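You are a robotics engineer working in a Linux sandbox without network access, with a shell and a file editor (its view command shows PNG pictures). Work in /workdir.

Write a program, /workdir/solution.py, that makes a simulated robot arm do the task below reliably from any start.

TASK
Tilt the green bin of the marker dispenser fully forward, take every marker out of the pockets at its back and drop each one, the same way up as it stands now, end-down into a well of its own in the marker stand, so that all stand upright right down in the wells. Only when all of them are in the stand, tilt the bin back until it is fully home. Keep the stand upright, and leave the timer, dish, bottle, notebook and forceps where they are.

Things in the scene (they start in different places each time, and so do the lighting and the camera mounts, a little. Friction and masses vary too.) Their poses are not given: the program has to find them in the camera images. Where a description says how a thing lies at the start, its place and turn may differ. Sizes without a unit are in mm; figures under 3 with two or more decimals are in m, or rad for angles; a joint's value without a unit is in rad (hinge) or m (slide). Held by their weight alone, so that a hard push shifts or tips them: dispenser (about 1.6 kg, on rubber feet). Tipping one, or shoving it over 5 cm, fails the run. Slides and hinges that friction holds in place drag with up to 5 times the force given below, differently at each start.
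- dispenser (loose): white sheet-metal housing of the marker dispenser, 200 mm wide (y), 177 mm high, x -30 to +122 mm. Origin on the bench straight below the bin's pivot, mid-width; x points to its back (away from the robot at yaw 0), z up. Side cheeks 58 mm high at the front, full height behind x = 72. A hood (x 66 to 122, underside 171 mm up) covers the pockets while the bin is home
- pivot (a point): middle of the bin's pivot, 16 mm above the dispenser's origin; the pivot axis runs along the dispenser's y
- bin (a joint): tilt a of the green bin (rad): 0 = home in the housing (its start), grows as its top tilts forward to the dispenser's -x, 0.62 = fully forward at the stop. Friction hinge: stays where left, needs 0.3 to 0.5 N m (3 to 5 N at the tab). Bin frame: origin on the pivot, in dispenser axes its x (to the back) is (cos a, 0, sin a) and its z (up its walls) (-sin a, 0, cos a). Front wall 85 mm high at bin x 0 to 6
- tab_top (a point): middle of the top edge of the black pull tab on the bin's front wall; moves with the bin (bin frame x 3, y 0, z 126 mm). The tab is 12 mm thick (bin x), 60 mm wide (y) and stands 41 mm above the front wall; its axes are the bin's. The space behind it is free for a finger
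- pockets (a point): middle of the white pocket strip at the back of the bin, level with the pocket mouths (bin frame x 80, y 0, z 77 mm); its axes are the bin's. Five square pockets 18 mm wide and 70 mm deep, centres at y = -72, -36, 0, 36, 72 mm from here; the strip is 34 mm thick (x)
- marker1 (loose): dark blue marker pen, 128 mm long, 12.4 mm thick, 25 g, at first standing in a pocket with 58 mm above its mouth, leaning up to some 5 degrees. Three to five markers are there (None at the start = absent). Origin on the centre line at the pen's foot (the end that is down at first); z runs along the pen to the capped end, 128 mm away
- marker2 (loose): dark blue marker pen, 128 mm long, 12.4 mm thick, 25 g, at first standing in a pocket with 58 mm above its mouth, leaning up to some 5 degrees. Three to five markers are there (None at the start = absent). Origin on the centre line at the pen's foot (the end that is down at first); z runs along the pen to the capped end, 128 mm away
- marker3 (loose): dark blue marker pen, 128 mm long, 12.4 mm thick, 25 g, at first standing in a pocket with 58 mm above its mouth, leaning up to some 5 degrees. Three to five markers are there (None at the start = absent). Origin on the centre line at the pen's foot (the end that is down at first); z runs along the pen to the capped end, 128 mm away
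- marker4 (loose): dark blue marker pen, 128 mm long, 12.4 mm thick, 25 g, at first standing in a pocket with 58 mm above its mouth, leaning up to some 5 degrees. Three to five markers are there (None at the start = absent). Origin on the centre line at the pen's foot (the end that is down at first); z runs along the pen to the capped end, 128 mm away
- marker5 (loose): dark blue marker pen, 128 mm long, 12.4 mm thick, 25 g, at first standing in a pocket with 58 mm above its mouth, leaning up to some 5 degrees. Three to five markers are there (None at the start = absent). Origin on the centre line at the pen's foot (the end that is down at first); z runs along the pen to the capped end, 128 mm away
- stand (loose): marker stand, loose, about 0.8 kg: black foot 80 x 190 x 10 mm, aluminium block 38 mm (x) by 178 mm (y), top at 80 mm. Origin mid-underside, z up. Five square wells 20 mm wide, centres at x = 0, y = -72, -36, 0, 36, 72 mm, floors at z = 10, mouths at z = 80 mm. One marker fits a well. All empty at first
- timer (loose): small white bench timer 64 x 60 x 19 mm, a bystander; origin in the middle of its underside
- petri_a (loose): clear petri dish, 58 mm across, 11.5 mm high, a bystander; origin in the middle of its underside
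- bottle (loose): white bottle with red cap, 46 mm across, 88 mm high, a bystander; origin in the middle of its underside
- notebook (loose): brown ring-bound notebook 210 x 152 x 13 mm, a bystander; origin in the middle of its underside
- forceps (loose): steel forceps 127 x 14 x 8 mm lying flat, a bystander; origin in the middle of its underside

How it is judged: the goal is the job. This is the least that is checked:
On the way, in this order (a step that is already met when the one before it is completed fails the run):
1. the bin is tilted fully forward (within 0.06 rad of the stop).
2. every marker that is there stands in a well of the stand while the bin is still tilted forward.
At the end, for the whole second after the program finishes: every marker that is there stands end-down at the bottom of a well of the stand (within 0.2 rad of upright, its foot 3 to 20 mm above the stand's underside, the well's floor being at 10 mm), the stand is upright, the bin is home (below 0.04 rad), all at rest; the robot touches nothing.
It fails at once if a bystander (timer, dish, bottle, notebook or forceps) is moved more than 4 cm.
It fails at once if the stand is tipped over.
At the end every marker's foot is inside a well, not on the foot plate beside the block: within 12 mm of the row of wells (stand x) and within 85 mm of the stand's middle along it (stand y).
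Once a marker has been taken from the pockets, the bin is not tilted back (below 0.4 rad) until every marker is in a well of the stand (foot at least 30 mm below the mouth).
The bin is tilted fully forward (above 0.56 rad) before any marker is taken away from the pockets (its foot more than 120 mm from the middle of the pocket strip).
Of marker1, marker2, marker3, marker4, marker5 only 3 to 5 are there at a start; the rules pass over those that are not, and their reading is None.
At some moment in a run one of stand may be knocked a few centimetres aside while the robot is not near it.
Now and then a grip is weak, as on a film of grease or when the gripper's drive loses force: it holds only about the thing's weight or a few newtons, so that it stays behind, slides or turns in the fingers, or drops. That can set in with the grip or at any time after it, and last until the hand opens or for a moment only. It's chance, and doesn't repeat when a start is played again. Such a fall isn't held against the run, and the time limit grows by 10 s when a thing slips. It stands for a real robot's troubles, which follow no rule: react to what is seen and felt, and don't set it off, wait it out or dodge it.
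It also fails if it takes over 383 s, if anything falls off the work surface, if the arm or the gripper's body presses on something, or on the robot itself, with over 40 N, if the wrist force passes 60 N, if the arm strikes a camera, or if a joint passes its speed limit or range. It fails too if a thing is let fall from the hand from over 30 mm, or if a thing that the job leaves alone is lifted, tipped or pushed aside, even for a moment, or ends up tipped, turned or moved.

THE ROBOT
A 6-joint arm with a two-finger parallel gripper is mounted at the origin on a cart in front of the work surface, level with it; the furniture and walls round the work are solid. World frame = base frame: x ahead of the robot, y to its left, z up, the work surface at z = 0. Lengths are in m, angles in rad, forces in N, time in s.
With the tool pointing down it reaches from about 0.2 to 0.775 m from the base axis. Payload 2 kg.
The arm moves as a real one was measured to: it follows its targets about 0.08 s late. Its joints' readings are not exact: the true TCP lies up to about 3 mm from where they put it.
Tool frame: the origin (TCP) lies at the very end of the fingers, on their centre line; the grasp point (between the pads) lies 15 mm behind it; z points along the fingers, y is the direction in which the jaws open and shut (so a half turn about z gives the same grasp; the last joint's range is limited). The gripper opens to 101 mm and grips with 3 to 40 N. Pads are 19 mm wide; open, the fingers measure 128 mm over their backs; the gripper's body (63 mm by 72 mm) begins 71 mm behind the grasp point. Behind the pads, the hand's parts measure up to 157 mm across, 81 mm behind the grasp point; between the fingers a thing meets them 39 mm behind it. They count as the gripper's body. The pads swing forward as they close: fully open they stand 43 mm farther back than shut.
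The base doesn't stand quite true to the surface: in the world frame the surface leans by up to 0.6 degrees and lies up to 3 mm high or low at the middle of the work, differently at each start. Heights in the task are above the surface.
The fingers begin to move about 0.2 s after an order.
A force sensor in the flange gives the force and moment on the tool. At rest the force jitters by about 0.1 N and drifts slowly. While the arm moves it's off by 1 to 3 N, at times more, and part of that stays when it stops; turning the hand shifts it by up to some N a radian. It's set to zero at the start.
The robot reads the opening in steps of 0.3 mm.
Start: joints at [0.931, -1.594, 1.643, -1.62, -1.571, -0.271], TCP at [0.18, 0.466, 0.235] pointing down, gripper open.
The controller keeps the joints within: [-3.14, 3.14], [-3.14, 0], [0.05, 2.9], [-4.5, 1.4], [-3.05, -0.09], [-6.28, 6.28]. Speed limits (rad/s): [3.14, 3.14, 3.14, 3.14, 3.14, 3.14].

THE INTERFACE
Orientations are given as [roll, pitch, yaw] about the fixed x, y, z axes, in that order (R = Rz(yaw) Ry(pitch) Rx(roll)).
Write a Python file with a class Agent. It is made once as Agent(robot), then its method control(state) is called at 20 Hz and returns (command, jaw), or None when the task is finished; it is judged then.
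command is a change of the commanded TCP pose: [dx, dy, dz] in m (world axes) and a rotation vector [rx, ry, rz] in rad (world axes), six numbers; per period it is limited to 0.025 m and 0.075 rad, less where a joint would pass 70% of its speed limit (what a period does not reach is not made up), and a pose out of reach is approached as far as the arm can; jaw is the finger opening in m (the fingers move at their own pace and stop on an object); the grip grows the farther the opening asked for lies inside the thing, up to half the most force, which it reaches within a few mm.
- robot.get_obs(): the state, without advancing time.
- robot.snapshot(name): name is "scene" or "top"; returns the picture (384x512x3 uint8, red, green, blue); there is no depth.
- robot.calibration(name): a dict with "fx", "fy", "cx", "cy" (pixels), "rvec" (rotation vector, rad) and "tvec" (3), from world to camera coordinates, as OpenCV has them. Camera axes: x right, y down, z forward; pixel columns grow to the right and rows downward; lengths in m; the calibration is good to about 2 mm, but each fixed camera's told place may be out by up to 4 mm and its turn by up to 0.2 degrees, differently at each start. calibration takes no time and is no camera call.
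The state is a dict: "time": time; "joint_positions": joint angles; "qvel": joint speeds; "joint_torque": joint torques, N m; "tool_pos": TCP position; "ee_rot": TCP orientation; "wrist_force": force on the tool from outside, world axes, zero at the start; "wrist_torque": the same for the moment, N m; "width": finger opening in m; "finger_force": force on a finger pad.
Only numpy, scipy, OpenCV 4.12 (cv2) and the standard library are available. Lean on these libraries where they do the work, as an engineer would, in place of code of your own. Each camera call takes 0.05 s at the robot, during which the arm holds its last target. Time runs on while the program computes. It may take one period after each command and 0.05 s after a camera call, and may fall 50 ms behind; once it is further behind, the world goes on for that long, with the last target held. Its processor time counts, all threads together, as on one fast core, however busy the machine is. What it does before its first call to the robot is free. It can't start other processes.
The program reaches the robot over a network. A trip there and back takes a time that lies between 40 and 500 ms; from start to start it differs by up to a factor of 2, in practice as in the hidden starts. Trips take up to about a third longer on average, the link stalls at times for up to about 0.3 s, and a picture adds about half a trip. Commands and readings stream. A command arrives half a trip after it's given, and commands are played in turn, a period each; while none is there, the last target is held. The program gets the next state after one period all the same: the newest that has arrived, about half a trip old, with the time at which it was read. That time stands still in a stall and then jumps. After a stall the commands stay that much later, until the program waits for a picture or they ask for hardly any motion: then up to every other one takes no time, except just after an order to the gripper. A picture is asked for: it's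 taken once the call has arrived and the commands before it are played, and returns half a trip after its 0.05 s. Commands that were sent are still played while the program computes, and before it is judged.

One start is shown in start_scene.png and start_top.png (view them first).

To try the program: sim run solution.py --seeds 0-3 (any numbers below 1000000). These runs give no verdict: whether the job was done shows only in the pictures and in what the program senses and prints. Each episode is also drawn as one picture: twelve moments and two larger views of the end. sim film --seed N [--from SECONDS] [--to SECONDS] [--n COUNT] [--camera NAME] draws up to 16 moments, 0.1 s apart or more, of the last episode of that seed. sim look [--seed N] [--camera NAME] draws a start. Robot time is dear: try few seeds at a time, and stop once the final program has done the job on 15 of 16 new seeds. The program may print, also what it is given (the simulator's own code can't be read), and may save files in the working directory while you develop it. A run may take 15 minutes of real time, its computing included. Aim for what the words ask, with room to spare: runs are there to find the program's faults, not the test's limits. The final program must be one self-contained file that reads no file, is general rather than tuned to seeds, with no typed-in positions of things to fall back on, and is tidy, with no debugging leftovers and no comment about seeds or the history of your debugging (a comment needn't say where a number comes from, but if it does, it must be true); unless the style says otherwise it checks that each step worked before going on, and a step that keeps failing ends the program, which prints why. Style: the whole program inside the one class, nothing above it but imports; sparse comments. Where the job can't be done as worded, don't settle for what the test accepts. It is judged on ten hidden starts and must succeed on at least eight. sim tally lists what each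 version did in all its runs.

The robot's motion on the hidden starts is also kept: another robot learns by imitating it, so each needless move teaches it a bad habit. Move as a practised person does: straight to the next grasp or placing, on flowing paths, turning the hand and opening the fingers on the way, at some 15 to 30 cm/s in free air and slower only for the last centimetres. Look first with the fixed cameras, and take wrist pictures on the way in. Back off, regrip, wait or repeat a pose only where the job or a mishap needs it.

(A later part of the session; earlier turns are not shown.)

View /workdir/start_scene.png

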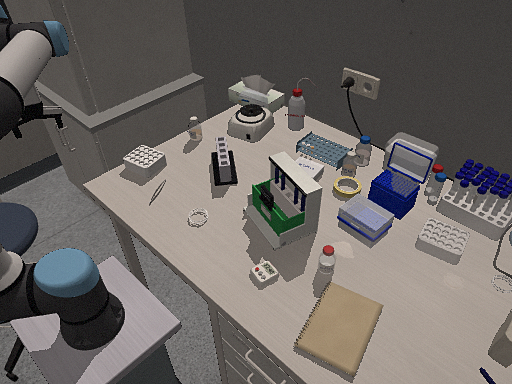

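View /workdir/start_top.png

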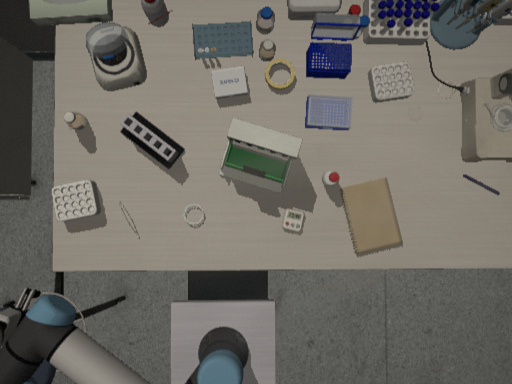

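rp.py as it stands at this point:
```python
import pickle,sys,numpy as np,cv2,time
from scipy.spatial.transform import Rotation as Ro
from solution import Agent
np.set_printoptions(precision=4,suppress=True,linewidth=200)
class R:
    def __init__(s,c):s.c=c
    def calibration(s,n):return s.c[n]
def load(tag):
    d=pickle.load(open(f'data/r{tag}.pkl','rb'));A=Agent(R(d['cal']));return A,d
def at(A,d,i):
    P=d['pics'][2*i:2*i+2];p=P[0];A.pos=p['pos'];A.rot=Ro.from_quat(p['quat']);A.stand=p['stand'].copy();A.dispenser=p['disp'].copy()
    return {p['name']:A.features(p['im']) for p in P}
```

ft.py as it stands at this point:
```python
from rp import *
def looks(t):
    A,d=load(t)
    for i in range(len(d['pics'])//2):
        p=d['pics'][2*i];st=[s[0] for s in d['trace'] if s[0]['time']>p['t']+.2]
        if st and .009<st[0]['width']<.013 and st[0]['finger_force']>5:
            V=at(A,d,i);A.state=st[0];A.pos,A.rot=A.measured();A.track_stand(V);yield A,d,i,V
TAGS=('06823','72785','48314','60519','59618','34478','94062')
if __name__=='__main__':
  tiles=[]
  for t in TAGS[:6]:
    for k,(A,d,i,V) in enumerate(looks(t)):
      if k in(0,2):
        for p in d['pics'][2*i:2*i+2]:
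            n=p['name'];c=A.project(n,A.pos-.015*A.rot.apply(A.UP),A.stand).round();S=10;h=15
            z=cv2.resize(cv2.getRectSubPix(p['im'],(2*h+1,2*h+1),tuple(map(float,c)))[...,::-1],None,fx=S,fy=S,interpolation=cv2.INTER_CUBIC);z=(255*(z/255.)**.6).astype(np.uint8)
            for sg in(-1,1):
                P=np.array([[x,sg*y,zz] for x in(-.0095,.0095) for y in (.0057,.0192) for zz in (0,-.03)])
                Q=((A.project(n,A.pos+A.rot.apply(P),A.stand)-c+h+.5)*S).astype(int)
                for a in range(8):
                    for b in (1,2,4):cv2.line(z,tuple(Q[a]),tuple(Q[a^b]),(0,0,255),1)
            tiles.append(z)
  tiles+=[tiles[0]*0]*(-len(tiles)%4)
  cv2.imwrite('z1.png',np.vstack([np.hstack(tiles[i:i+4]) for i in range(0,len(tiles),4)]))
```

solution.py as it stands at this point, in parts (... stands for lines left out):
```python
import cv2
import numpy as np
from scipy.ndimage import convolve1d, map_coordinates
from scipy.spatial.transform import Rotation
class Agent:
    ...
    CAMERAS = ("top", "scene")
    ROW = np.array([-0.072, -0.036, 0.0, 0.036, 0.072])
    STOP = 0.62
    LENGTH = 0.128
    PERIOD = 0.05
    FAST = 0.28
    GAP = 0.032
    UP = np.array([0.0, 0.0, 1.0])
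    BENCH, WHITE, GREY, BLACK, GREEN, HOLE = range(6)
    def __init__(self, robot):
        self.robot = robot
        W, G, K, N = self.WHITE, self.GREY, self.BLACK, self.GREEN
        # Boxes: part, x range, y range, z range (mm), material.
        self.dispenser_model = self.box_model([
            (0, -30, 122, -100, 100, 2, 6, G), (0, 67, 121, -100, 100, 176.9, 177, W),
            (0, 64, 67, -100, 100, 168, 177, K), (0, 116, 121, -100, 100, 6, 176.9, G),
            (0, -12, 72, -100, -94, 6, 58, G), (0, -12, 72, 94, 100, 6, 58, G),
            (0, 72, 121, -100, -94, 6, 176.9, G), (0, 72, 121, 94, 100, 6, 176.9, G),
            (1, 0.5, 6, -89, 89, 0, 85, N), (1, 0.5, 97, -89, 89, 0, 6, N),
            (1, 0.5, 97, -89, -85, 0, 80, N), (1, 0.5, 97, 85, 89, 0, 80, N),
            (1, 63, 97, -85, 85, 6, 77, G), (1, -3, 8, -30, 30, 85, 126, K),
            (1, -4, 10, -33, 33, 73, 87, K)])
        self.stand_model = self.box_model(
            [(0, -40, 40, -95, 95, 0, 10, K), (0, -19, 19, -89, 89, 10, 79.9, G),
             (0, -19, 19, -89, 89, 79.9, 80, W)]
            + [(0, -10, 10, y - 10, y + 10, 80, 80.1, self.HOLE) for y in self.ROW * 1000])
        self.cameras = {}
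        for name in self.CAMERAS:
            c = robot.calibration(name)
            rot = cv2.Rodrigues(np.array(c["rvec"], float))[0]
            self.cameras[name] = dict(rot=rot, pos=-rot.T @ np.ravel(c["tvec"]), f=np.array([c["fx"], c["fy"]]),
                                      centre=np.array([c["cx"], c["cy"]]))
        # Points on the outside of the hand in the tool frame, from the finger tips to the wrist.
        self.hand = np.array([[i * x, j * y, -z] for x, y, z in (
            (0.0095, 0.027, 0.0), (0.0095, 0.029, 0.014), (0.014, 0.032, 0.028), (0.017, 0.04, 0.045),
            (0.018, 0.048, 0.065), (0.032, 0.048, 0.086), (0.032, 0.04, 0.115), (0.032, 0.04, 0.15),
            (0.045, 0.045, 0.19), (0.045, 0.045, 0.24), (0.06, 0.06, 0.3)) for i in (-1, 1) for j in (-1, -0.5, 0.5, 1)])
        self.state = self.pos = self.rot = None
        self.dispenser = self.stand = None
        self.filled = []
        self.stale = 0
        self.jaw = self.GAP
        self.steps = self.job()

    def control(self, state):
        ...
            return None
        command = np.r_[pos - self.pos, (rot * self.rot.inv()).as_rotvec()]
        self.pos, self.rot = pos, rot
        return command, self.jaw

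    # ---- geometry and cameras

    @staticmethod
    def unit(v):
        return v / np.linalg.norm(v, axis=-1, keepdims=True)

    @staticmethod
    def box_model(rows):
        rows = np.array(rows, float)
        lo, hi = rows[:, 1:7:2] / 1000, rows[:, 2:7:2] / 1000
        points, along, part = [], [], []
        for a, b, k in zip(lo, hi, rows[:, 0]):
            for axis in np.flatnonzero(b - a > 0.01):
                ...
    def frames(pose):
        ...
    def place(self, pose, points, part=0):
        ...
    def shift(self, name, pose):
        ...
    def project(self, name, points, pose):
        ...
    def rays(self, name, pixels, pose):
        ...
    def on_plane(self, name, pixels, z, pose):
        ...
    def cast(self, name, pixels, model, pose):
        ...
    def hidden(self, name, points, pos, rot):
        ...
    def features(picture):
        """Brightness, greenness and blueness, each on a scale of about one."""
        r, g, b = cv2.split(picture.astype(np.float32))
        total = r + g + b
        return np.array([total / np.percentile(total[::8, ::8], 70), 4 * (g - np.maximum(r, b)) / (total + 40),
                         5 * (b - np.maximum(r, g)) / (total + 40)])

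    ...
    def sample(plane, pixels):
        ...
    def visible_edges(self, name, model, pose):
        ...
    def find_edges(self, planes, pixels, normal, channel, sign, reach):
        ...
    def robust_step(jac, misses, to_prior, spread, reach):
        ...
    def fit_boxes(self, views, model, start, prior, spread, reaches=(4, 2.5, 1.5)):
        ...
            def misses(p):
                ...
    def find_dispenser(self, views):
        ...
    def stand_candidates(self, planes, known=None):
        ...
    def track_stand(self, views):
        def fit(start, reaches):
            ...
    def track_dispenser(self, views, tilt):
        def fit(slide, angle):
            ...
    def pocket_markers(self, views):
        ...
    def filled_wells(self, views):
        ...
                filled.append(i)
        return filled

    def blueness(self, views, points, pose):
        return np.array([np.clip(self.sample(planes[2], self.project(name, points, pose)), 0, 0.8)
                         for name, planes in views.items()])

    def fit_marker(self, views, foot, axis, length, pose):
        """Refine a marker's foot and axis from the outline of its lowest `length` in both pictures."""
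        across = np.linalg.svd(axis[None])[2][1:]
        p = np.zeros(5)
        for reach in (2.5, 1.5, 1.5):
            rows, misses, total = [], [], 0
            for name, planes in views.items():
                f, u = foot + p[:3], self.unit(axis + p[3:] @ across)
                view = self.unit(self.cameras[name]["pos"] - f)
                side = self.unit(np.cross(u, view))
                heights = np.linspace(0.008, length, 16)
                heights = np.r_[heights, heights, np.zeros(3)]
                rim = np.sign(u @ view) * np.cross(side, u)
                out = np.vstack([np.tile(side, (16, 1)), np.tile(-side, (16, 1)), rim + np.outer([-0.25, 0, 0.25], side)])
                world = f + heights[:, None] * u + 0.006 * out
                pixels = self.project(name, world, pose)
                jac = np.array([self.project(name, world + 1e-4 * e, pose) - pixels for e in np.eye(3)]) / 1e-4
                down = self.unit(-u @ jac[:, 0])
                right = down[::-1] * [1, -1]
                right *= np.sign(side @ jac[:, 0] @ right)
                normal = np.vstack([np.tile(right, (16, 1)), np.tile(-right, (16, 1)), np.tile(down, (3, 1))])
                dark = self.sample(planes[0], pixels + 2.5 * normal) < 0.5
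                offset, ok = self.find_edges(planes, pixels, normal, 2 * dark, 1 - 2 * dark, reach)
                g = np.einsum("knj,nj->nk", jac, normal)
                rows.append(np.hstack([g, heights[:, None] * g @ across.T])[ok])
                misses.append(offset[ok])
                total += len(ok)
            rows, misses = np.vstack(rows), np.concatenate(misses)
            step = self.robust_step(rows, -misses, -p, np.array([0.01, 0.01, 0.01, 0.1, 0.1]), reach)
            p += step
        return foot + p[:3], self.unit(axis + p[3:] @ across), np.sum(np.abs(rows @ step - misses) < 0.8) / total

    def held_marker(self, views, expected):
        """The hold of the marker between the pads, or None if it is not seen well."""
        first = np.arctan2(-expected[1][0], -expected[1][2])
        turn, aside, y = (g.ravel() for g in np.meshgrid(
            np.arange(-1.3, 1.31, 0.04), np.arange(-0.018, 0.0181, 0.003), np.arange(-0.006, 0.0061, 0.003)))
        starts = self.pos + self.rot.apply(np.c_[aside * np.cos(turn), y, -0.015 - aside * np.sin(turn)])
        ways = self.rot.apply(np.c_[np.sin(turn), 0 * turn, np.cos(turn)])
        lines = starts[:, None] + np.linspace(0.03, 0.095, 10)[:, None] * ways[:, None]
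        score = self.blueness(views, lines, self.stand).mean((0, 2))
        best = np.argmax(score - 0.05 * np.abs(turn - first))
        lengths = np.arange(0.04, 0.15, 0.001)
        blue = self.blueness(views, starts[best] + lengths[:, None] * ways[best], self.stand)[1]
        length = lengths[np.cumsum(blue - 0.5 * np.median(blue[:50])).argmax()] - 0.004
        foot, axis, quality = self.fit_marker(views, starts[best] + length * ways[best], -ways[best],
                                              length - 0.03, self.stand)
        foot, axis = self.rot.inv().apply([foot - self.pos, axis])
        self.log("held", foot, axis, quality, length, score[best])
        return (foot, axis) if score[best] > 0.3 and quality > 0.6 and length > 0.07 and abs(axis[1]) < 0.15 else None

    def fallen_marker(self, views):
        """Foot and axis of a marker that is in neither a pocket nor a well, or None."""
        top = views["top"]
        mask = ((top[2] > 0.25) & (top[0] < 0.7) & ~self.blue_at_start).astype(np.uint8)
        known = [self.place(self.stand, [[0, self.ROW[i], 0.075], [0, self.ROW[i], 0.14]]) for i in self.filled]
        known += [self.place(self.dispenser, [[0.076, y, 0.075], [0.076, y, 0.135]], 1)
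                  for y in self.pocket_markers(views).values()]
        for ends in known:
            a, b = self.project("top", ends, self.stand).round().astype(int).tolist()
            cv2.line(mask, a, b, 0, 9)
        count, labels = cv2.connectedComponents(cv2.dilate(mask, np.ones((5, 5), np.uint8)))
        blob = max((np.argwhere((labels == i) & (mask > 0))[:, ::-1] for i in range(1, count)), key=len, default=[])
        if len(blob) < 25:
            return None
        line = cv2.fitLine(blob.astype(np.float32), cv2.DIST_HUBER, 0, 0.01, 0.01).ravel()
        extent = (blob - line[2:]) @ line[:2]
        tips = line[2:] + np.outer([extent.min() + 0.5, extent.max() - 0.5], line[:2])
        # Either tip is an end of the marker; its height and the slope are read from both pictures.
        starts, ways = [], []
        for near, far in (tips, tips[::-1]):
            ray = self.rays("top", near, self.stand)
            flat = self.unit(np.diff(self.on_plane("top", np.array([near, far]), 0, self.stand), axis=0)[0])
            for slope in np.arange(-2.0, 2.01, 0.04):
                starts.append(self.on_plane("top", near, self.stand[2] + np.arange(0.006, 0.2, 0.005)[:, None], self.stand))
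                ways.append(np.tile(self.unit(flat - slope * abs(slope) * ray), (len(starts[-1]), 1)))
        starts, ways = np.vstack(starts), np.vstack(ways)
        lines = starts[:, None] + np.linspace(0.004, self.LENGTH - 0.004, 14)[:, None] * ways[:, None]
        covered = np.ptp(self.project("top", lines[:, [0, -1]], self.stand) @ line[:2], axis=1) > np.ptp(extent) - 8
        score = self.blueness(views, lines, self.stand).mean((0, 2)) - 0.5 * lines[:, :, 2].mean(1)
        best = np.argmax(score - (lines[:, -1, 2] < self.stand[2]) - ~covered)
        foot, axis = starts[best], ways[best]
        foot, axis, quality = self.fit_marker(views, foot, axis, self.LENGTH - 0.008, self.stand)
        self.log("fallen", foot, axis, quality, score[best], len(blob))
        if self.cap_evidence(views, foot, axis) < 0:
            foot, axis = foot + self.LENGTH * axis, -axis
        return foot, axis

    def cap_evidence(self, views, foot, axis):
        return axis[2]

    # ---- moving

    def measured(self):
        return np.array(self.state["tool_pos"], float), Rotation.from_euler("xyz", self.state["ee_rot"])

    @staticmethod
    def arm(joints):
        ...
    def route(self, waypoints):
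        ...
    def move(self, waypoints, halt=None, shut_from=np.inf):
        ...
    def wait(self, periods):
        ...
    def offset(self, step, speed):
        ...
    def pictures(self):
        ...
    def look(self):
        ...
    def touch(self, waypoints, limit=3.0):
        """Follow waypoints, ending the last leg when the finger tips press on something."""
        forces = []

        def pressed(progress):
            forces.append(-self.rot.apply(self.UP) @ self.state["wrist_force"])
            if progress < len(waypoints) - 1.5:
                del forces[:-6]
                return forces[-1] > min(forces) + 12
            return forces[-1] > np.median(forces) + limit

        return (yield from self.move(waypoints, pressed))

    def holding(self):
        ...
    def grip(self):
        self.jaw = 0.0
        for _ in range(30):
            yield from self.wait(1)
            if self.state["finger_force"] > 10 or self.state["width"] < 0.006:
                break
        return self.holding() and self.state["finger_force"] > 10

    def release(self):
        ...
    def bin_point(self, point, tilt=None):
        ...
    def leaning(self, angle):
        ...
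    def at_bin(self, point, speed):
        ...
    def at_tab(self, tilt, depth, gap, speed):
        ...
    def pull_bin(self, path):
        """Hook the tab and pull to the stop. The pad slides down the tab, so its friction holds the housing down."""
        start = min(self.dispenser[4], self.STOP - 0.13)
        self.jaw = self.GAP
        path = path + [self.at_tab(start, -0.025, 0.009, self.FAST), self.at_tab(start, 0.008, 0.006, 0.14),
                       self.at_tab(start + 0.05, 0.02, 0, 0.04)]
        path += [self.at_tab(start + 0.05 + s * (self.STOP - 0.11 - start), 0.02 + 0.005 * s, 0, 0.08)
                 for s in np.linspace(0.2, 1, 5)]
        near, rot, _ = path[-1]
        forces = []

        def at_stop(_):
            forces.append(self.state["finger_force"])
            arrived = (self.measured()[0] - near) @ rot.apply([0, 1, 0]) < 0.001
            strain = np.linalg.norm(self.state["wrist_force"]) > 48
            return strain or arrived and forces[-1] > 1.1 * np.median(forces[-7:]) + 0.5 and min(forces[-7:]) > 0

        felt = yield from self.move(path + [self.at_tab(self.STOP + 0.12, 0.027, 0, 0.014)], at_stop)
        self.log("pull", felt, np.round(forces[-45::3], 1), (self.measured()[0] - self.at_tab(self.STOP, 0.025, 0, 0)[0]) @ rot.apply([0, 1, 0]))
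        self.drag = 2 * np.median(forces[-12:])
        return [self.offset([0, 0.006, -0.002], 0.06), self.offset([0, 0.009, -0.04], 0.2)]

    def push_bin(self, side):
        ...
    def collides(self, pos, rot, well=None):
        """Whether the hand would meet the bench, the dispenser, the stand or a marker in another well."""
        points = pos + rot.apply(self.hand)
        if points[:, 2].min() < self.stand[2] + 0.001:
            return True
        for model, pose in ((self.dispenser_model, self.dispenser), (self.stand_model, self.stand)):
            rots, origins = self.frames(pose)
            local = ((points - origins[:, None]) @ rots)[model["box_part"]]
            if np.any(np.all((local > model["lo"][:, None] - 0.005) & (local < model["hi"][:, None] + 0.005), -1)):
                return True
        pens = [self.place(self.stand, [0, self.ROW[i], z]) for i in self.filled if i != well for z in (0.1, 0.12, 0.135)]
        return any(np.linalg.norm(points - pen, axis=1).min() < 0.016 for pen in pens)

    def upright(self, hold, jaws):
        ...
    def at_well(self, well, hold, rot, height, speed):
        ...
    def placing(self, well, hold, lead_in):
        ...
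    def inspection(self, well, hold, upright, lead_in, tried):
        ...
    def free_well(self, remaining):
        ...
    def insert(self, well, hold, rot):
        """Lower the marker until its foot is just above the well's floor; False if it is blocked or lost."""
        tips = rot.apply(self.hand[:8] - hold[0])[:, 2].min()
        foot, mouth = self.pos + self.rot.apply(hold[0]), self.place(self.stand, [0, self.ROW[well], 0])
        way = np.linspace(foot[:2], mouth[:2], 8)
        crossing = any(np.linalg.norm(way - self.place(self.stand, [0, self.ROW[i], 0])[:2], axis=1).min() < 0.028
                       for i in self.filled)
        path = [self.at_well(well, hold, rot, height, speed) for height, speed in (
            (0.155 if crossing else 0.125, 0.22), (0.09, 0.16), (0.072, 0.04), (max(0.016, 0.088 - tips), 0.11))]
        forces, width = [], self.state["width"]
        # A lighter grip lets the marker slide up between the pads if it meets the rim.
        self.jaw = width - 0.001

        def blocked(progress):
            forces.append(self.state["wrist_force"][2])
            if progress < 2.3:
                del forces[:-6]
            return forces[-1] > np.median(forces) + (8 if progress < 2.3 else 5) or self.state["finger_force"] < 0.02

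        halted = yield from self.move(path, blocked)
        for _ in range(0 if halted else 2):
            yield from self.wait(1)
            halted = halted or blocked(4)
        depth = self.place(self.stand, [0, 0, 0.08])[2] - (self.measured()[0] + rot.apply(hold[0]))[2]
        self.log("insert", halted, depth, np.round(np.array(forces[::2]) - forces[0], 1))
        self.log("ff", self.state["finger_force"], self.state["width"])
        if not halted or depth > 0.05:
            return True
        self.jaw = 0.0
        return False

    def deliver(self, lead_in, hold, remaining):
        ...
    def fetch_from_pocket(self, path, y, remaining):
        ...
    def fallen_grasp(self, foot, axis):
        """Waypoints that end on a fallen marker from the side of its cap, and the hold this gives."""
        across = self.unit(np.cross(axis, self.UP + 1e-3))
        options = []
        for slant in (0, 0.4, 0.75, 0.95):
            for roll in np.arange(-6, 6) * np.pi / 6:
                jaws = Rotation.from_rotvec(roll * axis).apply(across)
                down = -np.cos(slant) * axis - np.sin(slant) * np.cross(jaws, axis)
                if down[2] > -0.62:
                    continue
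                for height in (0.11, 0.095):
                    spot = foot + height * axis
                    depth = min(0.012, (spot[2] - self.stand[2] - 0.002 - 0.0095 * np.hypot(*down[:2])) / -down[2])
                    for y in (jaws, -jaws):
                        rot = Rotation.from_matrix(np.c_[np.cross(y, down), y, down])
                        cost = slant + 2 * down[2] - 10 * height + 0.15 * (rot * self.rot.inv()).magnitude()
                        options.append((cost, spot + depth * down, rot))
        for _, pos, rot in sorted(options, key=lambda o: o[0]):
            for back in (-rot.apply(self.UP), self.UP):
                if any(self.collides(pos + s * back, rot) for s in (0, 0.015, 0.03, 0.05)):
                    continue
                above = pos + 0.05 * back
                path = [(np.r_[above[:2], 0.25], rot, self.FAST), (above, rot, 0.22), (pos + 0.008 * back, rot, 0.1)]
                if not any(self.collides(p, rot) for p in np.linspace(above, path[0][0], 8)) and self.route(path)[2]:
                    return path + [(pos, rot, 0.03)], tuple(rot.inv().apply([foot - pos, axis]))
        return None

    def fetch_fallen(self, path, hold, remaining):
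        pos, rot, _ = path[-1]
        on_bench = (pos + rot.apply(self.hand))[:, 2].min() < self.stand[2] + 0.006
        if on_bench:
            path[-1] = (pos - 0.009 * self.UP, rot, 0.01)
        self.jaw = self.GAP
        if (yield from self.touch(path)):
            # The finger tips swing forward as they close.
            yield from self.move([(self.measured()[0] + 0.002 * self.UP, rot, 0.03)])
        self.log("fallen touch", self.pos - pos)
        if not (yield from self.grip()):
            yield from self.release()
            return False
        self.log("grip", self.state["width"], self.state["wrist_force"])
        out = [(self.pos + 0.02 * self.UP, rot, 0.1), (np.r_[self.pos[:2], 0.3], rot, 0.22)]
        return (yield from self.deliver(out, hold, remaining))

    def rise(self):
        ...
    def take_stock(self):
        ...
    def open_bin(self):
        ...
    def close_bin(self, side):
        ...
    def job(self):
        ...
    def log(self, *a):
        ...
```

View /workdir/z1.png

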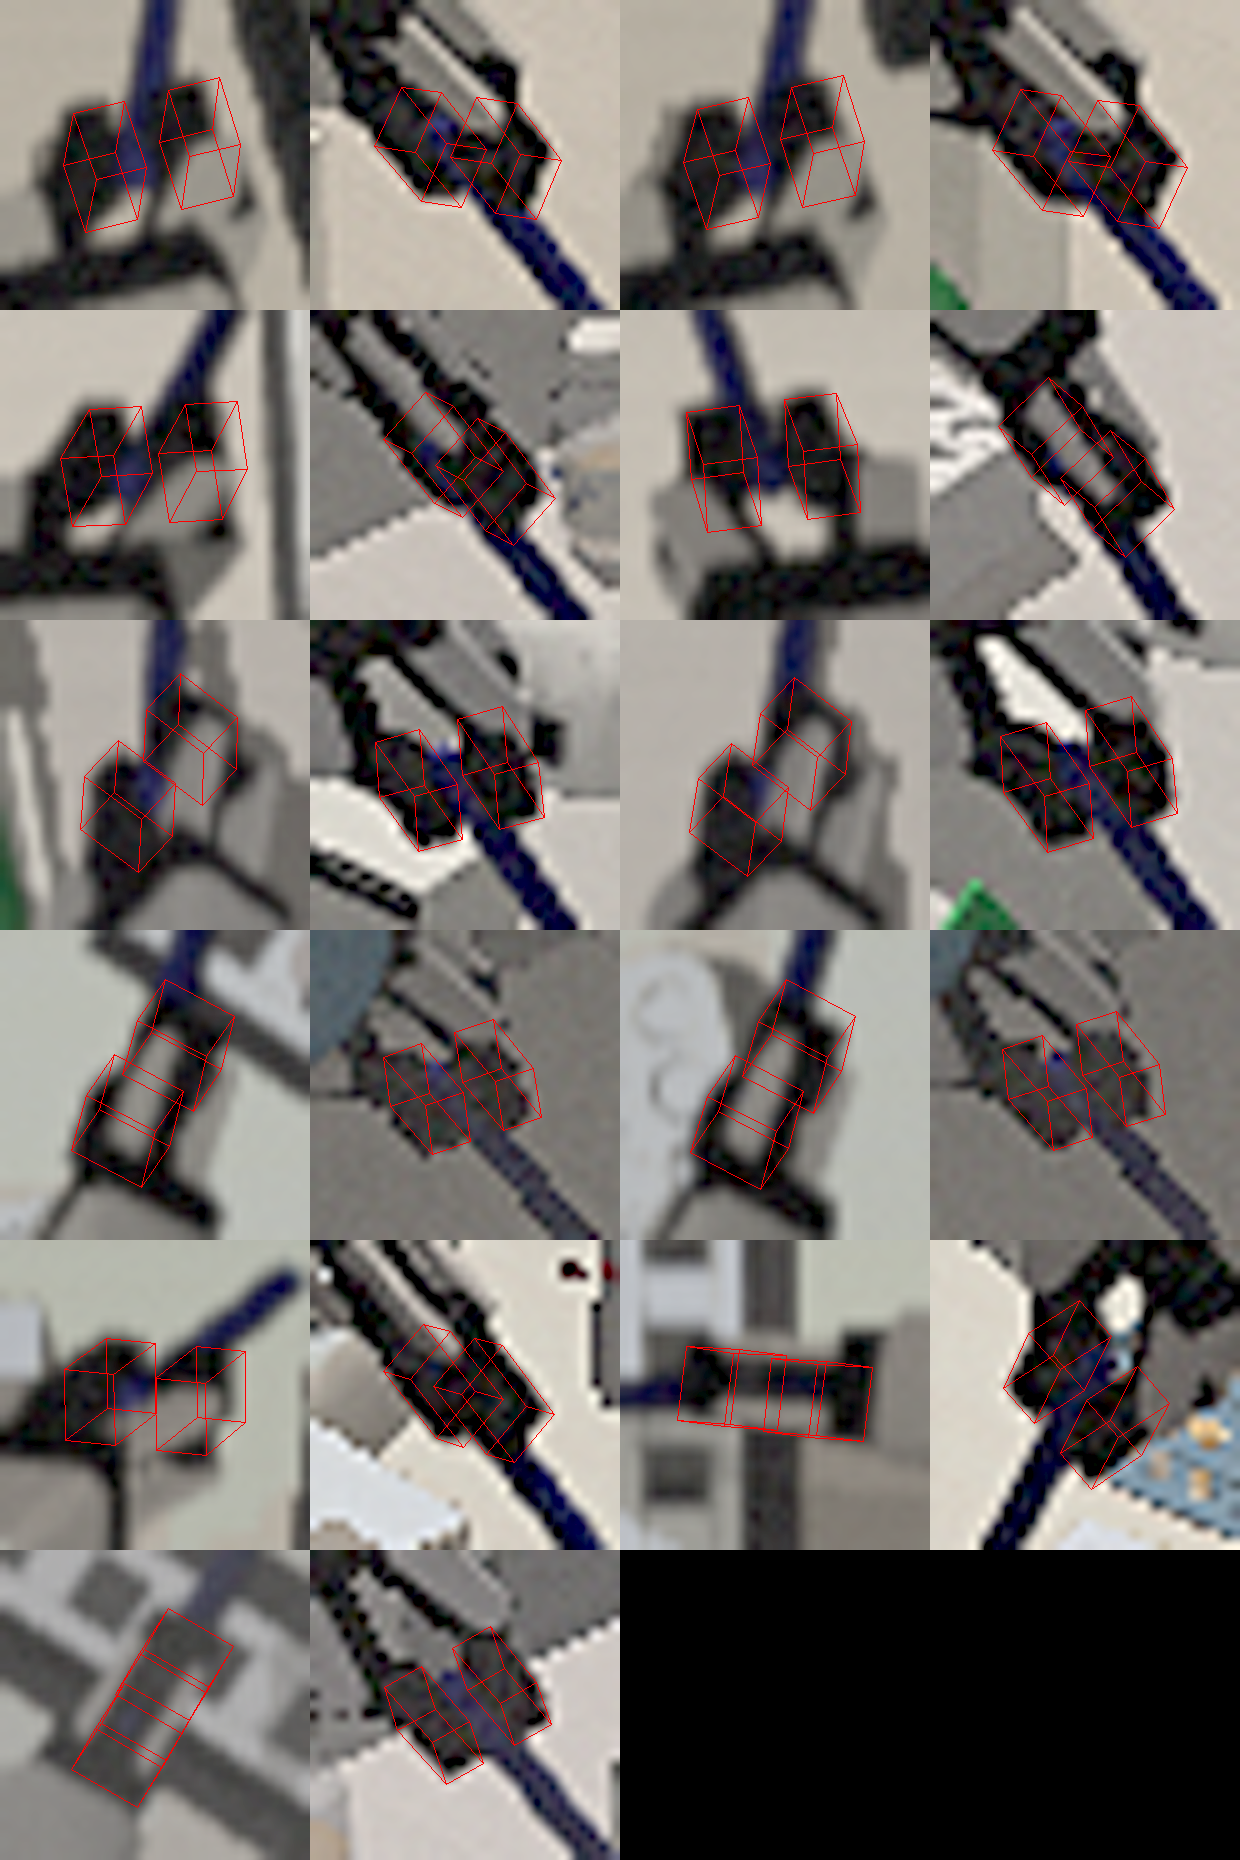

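```bash
cd /workdir; cat > fv.py <<'E'
from rp import *
def parked(t):
    A,d=load(t);V0=at(A,d,0);A.blue_at_start=cv2.dilate(np.uint8(V0["top"][2] > 0.2), np.ones((3, 3), np.uint8)) > 0
    for i in range(1,len(d['pics'])//2):
        if np.linalg.norm(d['pics'][2*i]['pos']-d['pics'][0]['pos'])<.01:
            V=at(A,d,i);A.track_stand(V);A.filled=A.filled_wells(V);yield A,d,i,V
if __name__=='__main__':
  rows=[]
  for t in sys.argv[1:]:
    for A,d,i,V in parked(t):
        A.log=print;m=A.fallen_marker(V);A.log=lambda *a:0
        if not m: continue
        f,u=m;r=[]
        for p in d['pics'][2*i:2*i+2]:
            n=p['name'];side=A.unit(np.cross(u,A.cameras[n]['pos']-f))
            g=f+np.arange(-.016,.144,.0002)[None,:,None]*u+np.arange(-.02,.02,.0002)[:,None,None]*side
            z=cv2.remap(p['im'],A.project(n,g,A.stand).astype(np.float32),None,cv2.INTER_LINEAR);r.append(z)
            L=z.astype(float).sum(2);bg=np.median(np.r_[L[:30],L[-30:]],0);c=L[90:110].mean(0)
            print(n,'w',((bg-L[45:-45]).sum(0)/(bg-np.median(c[150:650]))*.2)[80:720].reshape(16,-1).mean(1).round(1));print('   b',z[90:110,80:720,2].mean(0).reshape(16,-1).mean(1).round())
        rows.append(np.hstack(r))
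  im=np.vstack(rows)[...,::-1];cv2.imwrite('z1.png',(255*(im/255.)**.55).astype(np.uint8))
E
python3 fv.py 59618 34478 94062
```

View /workdir/z1.png

```text
fallen [ 0.525  -0.0843  0.0065] [ 0.7261  0.6814 -0.0919] 1.0 0.7972578908100008 105
top w [ 9.5 11.  10.9 11.  11.  11.1 12.2 12.6 12.1 11.5 12.8 13.2 12.5 12.2 12.   8.9]
   b [80. 55. 53. 53. 54. 53. 53. 54. 53. 50. 53. 54. 55. 56. 57. 57.]
scene w [12.6 12.  12.1 12.3 12.2 12.3 12.2 12.2 12.1 11.9 12.1 12.1 11.7 11.8 11.9 11.9]
   b [71. 72. 72. 72. 69. 70. 70. 69. 73. 73. 69. 65. 65. 64. 64. 64.]
fallen [0.5122 0.0586 0.0062] [-0.8607 -0.5079  0.0357] 1.0 0.6930380186286746 103
top w [ 9.2 12.3 12.1 11.9 11.3 12.  12.3 12.1 12.1 11.7 12.  12.3 11.6 11.8 12.1  9.2]
   b [80. 61. 59. 59. 58. 60. 60. 60. 59. 59. 59. 59. 62. 59. 60. 61.]
scene w [11.9 12.6 11.6 11.5 12.3 12.5 12.6 12.7 12.5 12.2 12.9 13.2 12.9 12.1 11.8 12.1]
   b [77. 72. 72. 73. 73. 72. 76. 73. 73. 71. 74. 75. 68. 68. 74. 68.]
fallen [ 0.3976 -0.1788  0.0851] [ 0.345   0.9376 -0.0443] 0.8714285714285714 0.7565546367929804 108
top w [ -0.7   3.8   1.7 -21.3 -13.8   3.7   3.4 -25.9 -31.7  -1.3   3.   -1.4 -30.6 -17.8   7.6   9.9]
   b [66. 47. 46. 45. 46. 46. 46. 47. 47. 46. 44. 44. 46. 47. 48. 50.]
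scene w [ -33.5 -119.4  111.1 1396.9  -11.7   -1.8    3.8    4.7    5.1    1.4   -7.1    7.     6.9    4.9    6.5    9.4]
   b [72. 72. 74. 75. 76. 75. 78. 77. 71. 78. 75. 77. 78. 81. 82. 73.]
fallen [ 0.2426 -0.0879  0.0087] [ 0.5343  0.8436 -0.0531] 0.9857142857142858 0.7880858250680607 126
top w [ 7.4 11.3 11.4 11.4 11.2 11.1 11.8 11.9 11.7 11.4 12.  11.3  7.3  7.9 11.9 11.3]
   b [81. 52. 47. 47. 46. 47. 46. 47. 46. 43. 45. 42. 45. 46. 45. 43.]
scene w [11.7 11.7 12.9 13.  11.9 12.5 12.5 12.9 11.8 12.9 12.6 13.1 13.6 11.5  6.  11.1]
   b [77. 78. 77. 78. 79. 78. 80. 80. 79. 79. 79. 80. 66. 65. 78. 75.]
```

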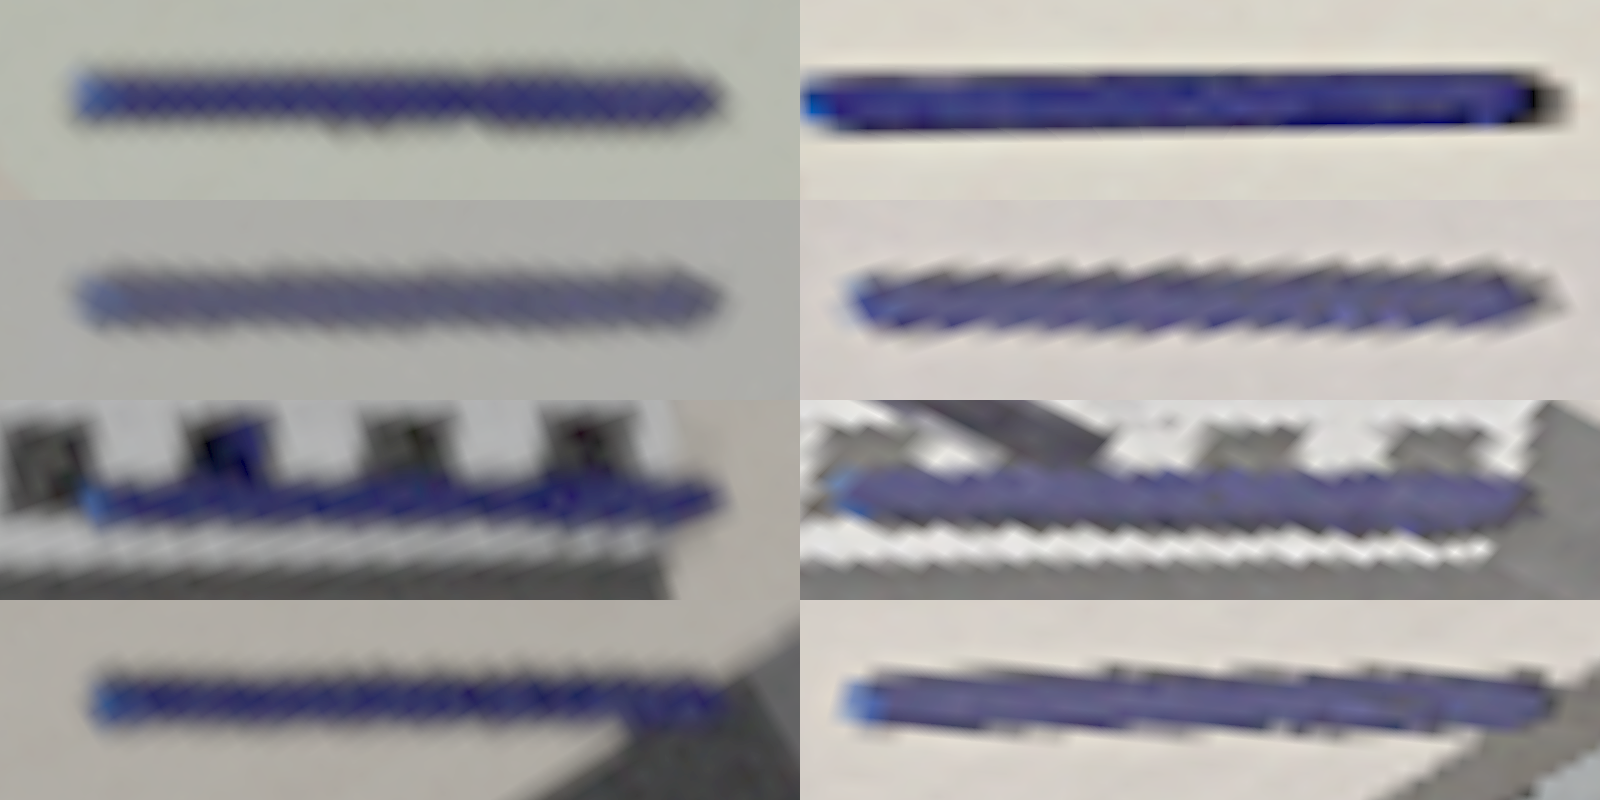

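```bash
cd /workdir; cat > ed.py <<'E'
s=open('solution.py').read()
def rep(a,b):
    global s
    assert s.count(a)==1,(s.count(a),a)
    s=s.replace(a,b)
def between(a,b,new):
    global s
    i=s.index(a);j=s.index(b,i);s=s[:i]+new+s[j:]
def save(): open('solution.py','w').write(s)
E
python3 - <<'E'
from ed import *
between('        """Brightness, greenness','    @staticmethod\n    def sample','''        """Brightness, greenness, blueness and blue over red, each on a scale of about one."""
        r, g, b = cv2.split(picture.astype(np.float32))
        total = r + g + b
        light = np.percentile(total[::8, ::8], 70)
        blue = cv2.GaussianBlur(b - np.maximum(r, g), (3, 3), 0.6)
        return np.array([total / light, 4 * (g - np.maximum(r, b)) / (total + 40),
                         5 * blue / (cv2.GaussianBlur(total, (3, 3), 0.6) + 40), 5 * (b - r) / light])

''')
between('        lengths = np.arange(0.04, 0.15','    def fallen_marker','''        if score[best] < 0.2:
            return None
        neck, axis, _ = self.fit_marker(views, starts[best] + 0.075 * ways[best], -ways[best], 0.045, end=False)
        beyond = np.arange(-0.035, 0.075, 0.001)
        alike = 0
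        for name, planes in views.items():
            pixels = self.project(name, neck - beyond[:, None] * axis, self.stand)
            light, blue = self.sample(planes[0], pixels), self.sample(planes[2], pixels)
            unlike = (light - np.median(light[:35])) / 0.2 + np.maximum(1 - blue / max(np.median(blue[:35]), 0.1), 0) / 0.7
            alike = alike + np.clip(1 - unlike, -1, 1) * np.linalg.norm(pixels[0] - pixels[-1])
        extra = beyond[np.cumsum(alike).argmax()] - 0.003
        foot, axis, quality = self.fit_marker(views, neck - extra * axis, axis, 0.045 + extra)
        foot, axis = self.rot.inv().apply([foot - self.pos, axis])
        self.log("held", foot, axis, quality, extra, score[best])
        return (foot, axis) if quality > 0.55 and extra > -0.01 and abs(axis[1]) < 0.15 else None

''')
rep('''    def fit_marker(self, views, foot, axis, length, pose):
        """Refine a marker's foot and axis from the outline of its lowest `length` in both pictures."""
''','''    def fit_marker(self, views, foot, axis, length, end=True):
        """Refine a marker's foot and axis from the outline of its lowest `length`; also the share that matches."""
        pose = self.stand
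''')
rep('''                g = np.einsum''','''                ok[-3:] &= end
                g = np.einsum''')
rep('''        foot, axis = starts[best], ways[best]
        foot, axis, quality = self.fit_marker(views, foot, axis, self.LENGTH - 0.008, self.stand)
''','''        foot, axis, quality = self.fit_marker(views, starts[best], ways[best], self.LENGTH - 0.008)
''')
between('        if self.cap_evidence','    # ---- moving','''        ends = np.array([foot, foot + self.LENGTH * axis])
        if ends[:, 2].max() < self.stand[2] + 0.018 and ends[:, 2].mean() < self.stand[2] + 0.012:
            ends = self.on_plane("top", self.project("top", ends, self.stand), self.stand[2] + 0.006, self.stand)
        axis = self.unit(ends[1] - ends[0])
        # The foot has a light blue plug; a steep marker is taken to have landed on it.
        zones = ends[:, None] + np.arange(-0.01, 0.011, 0.001)[:, None] * axis
        plug = sum(self.sample(planes[3], self.project(name, zones, self.stand)).max(1) for name, planes in views.items())
        self.log("plug", plug, axis)
        if quality < 0.4:
            return None
        return (ends[0], axis) if plug[0] - plug[1] + 0.3 * axis[2] > 0 else (ends[1], -axis)

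''')
rep('''        forces, width = [], self.state["width"]
''','''        forces = []
''')
rep("self.jaw = width - 0.001","self.jaw = self.firm_width")
rep('''                break
        return self.holding() and''','''                break
        self.firm_width = min(self.state["width"], 0.0113)
        return self.holding() and''')
rep("self.dispenser = self.stand = None","self.dispenser = self.stand = self.firm_width = None")
rep('''(local < model["hi"][:, None] + 0.005)''','''(local < model["hi"][:, None] + [0.005, 0.005, 0])''')
rep('''                    depth = min(0.012, (spot[2] - self.stand[2] - 0.002 - 0.0095 * np.hypot(*down[:2])) / -down[2])
''','''                    floor = spot[2] - 0.006 if abs(axis[2]) < 0.1 else self.stand[2]
                    depth = min(0.012, (spot[2] - floor - 0.003 - 0.0095 * np.hypot(*down[:2])) / -down[2])
''')
between('''                path = [(np.r_[above[:2], 0.25]''','''        self.log("fallen touch"''','''                path = [(np.r_[above[:2], 0.25], rot, self.FAST), (above, rot, 0.22), (pos + 0.004 * back, rot, 0.08)]
                if not any(self.collides(p, rot) for p in np.linspace(above, path[0][0], 8)) and self.route(path)[2]:
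                    return path + [(pos, rot, 0.02)], tuple(rot.inv().apply([foot - pos, axis]))
        return None

    def fetch_fallen(self, path, hold, remaining):
        pos, rot, _ = path[-1]
        if abs(rot.apply(hold[1])[2]) < 0.1:
            path[-1] = (pos - 0.01 * self.UP, rot, 0.004)
        self.jaw = self.GAP
        if (yield from self.touch(path)):
            # The finger tips swing forward as they close.
            yield from self.move([(self.measured()[0] + 0.0023 * self.UP, rot, 0.03)])
''')
save()
E
python3 - <<'E'
from ft import *
for t in TAGS:
    for A,d,i,V in looks(t):
        A.log=lambda *a:print(t,i,*a);A.held_marker(V,(0,-A.UP)) or print('NONE');A.log=lambda *a:0
E
python3 fv.py 59618 34478 94062 | grep -e fallen -e plug
```

```text
06823 2 held [-0.0001 -0.0049  0.0938] [ 0.0061  0.0129 -0.9999] 0.9 0.03400000000000006 0.785987
06823 3 held [-0.0007 -0.0047  0.093 ] [ 0.0135  0.0135 -0.9998] 0.9 0.03400000000000006 0.78486866
06823 4 held [-0.0013 -0.0047  0.0938] [ 0.0041  0.0219 -0.9998] 0.9 0.03500000000000006 0.7776743
06823 5 held [-0.0011 -0.0043  0.0937] [ 0.0049  0.0234 -0.9997] 0.9285714285714286 0.03500000000000006 0.7629966
72785 2 held [-0.0025 -0.0048  0.095 ] [-0.0029  0.0167 -0.9999] 0.9 0.03300000000000006 0.66828984
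72785 3 held [-0.0022 -0.0029  0.0959] [-0.0036  0.0037 -1.    ] 0.9142857142857143 0.03400000000000006 0.6929715
72785 4 held [-0.0019 -0.0019  0.0953] [ 0.0024 -0.0122 -0.9999] 0.9142857142857143 0.03600000000000006 0.7045925
72785 5 held [0.0003 0.0048 0.0881] [-0.0495 -0.0031 -0.9988] 0.9571428571428572 0.026000000000000054 0.72043484
72785 6 held [0.0559 0.0097 0.1058] [-0.4555 -0.0815 -0.8865] 0.9714285714285714 0.053000000000000075 0.7189205
48314 2 held [-0.0007 -0.001   0.0926] [-0.0018  0.01   -0.9999] 0.8571428571428571 0.032000000000000056 0.7425868
48314 3 held [-0.0015 -0.0005  0.0939] [-0.001   0.0074 -1.    ] 0.9285714285714286 0.03400000000000006 0.7010349
48314 4 held [-0.0031  0.0012  0.0927] [ 0.0145 -0.0079 -0.9999] 0.8142857142857143 0.03300000000000006 0.67681104
48314 5 held [-0.0012  0.0008  0.0936] [ 0.0051  0.0008 -1.    ] 0.9428571428571428 0.03400000000000006 0.68555176
60519 2 held [-0.0022 -0.0031  0.0939] [ 0.0357 -0.0096 -0.9993] 0.8714285714285714 0.03400000000000006 0.40535927
60519 3 held [-0.0072 -0.0021  0.0851] [ 0.0859  0.0086 -0.9963] 0.8142857142857143 0.026000000000000054 0.45240432
60519 4 held [-0.0014 -0.0041  0.0969] [ 0.0113  0.0135 -0.9998] 0.8714285714285714 0.03700000000000006 0.41780886
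60519 5 held [-0.0024 -0.0035  0.0948] [ 0.0382  0.0021 -0.9993] 0.9428571428571428 0.032000000000000056 0.41088438
60519 6 held [-0.0128 -0.0067  0.0966] [ 0.031   0.0426 -0.9986] 0.9 0.03500000000000006 0.4694007
60519 8 held [-0.0012 -0.0023  0.095 ] [ 0.0044 -0.0022 -1.    ] 0.9142857142857143 0.03700000000000006 0.4878892
59618 3 held [ 0.0004 -0.0043  0.0967] [-0.0129  0.0299 -0.9995] 0.9571428571428572 0.03600000000000006 0.7220125
59618 4 held [ 0.0003 -0.003   0.095 ] [-0.002   0.0081 -1.    ] 0.8857142857142857 0.03300000000000006 0.75430375
59618 5 held [-0.0051 -0.0001  0.0878] [ 0.0527 -0.01   -0.9986] 0.7571428571428571 0.029000000000000057 0.6454376
34478 2 held [ 0.0008 -0.0018  0.0956] [ 0.048   0.014  -0.9987] 0.8142857142857143 0.03700000000000006 0.36940646
94062 2 held [-0.0001  0.      0.0932] [ 0.0233  0.0012 -0.9997] 0.7142857142857143 0.03500000000000006 0.4218846
94062 6 held [0.002  0.0002 0.093 ] [-0.062   0.0027 -0.9981] 0.9285714285714286 0.03800000000000006 0.42058197
fallen [ 0.5249 -0.084   0.0215] [ 0.7185  0.6721 -0.179 ] 0.9571428571428572 0.7941940488275828 106
plug [0.9147 1.5906] [ 0.7185  0.6721 -0.179 ]
fallen [0.5121 0.0584 0.0067] [-0.8621 -0.5061  0.0249] 1.0 0.6268388081202281 96
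plug [1.1883 0.6843] [-0.8631 -0.505   0.    ]
fallen [ 0.3972 -0.178   0.0861] [ 0.3507  0.9348 -0.0564] 0.7571428571428571 0.7526221020767923 113
plug [0.902  1.5165] [ 0.3507  0.9348 -0.0564]
fallen [ 0.245  -0.0867  0.0264] [ 0.4981  0.8202 -0.2814] 0.9428571428571428 0.786395056106375 127
plug [0.8559 1.1807] [ 0.4981  0.8202 -0.2814]
```

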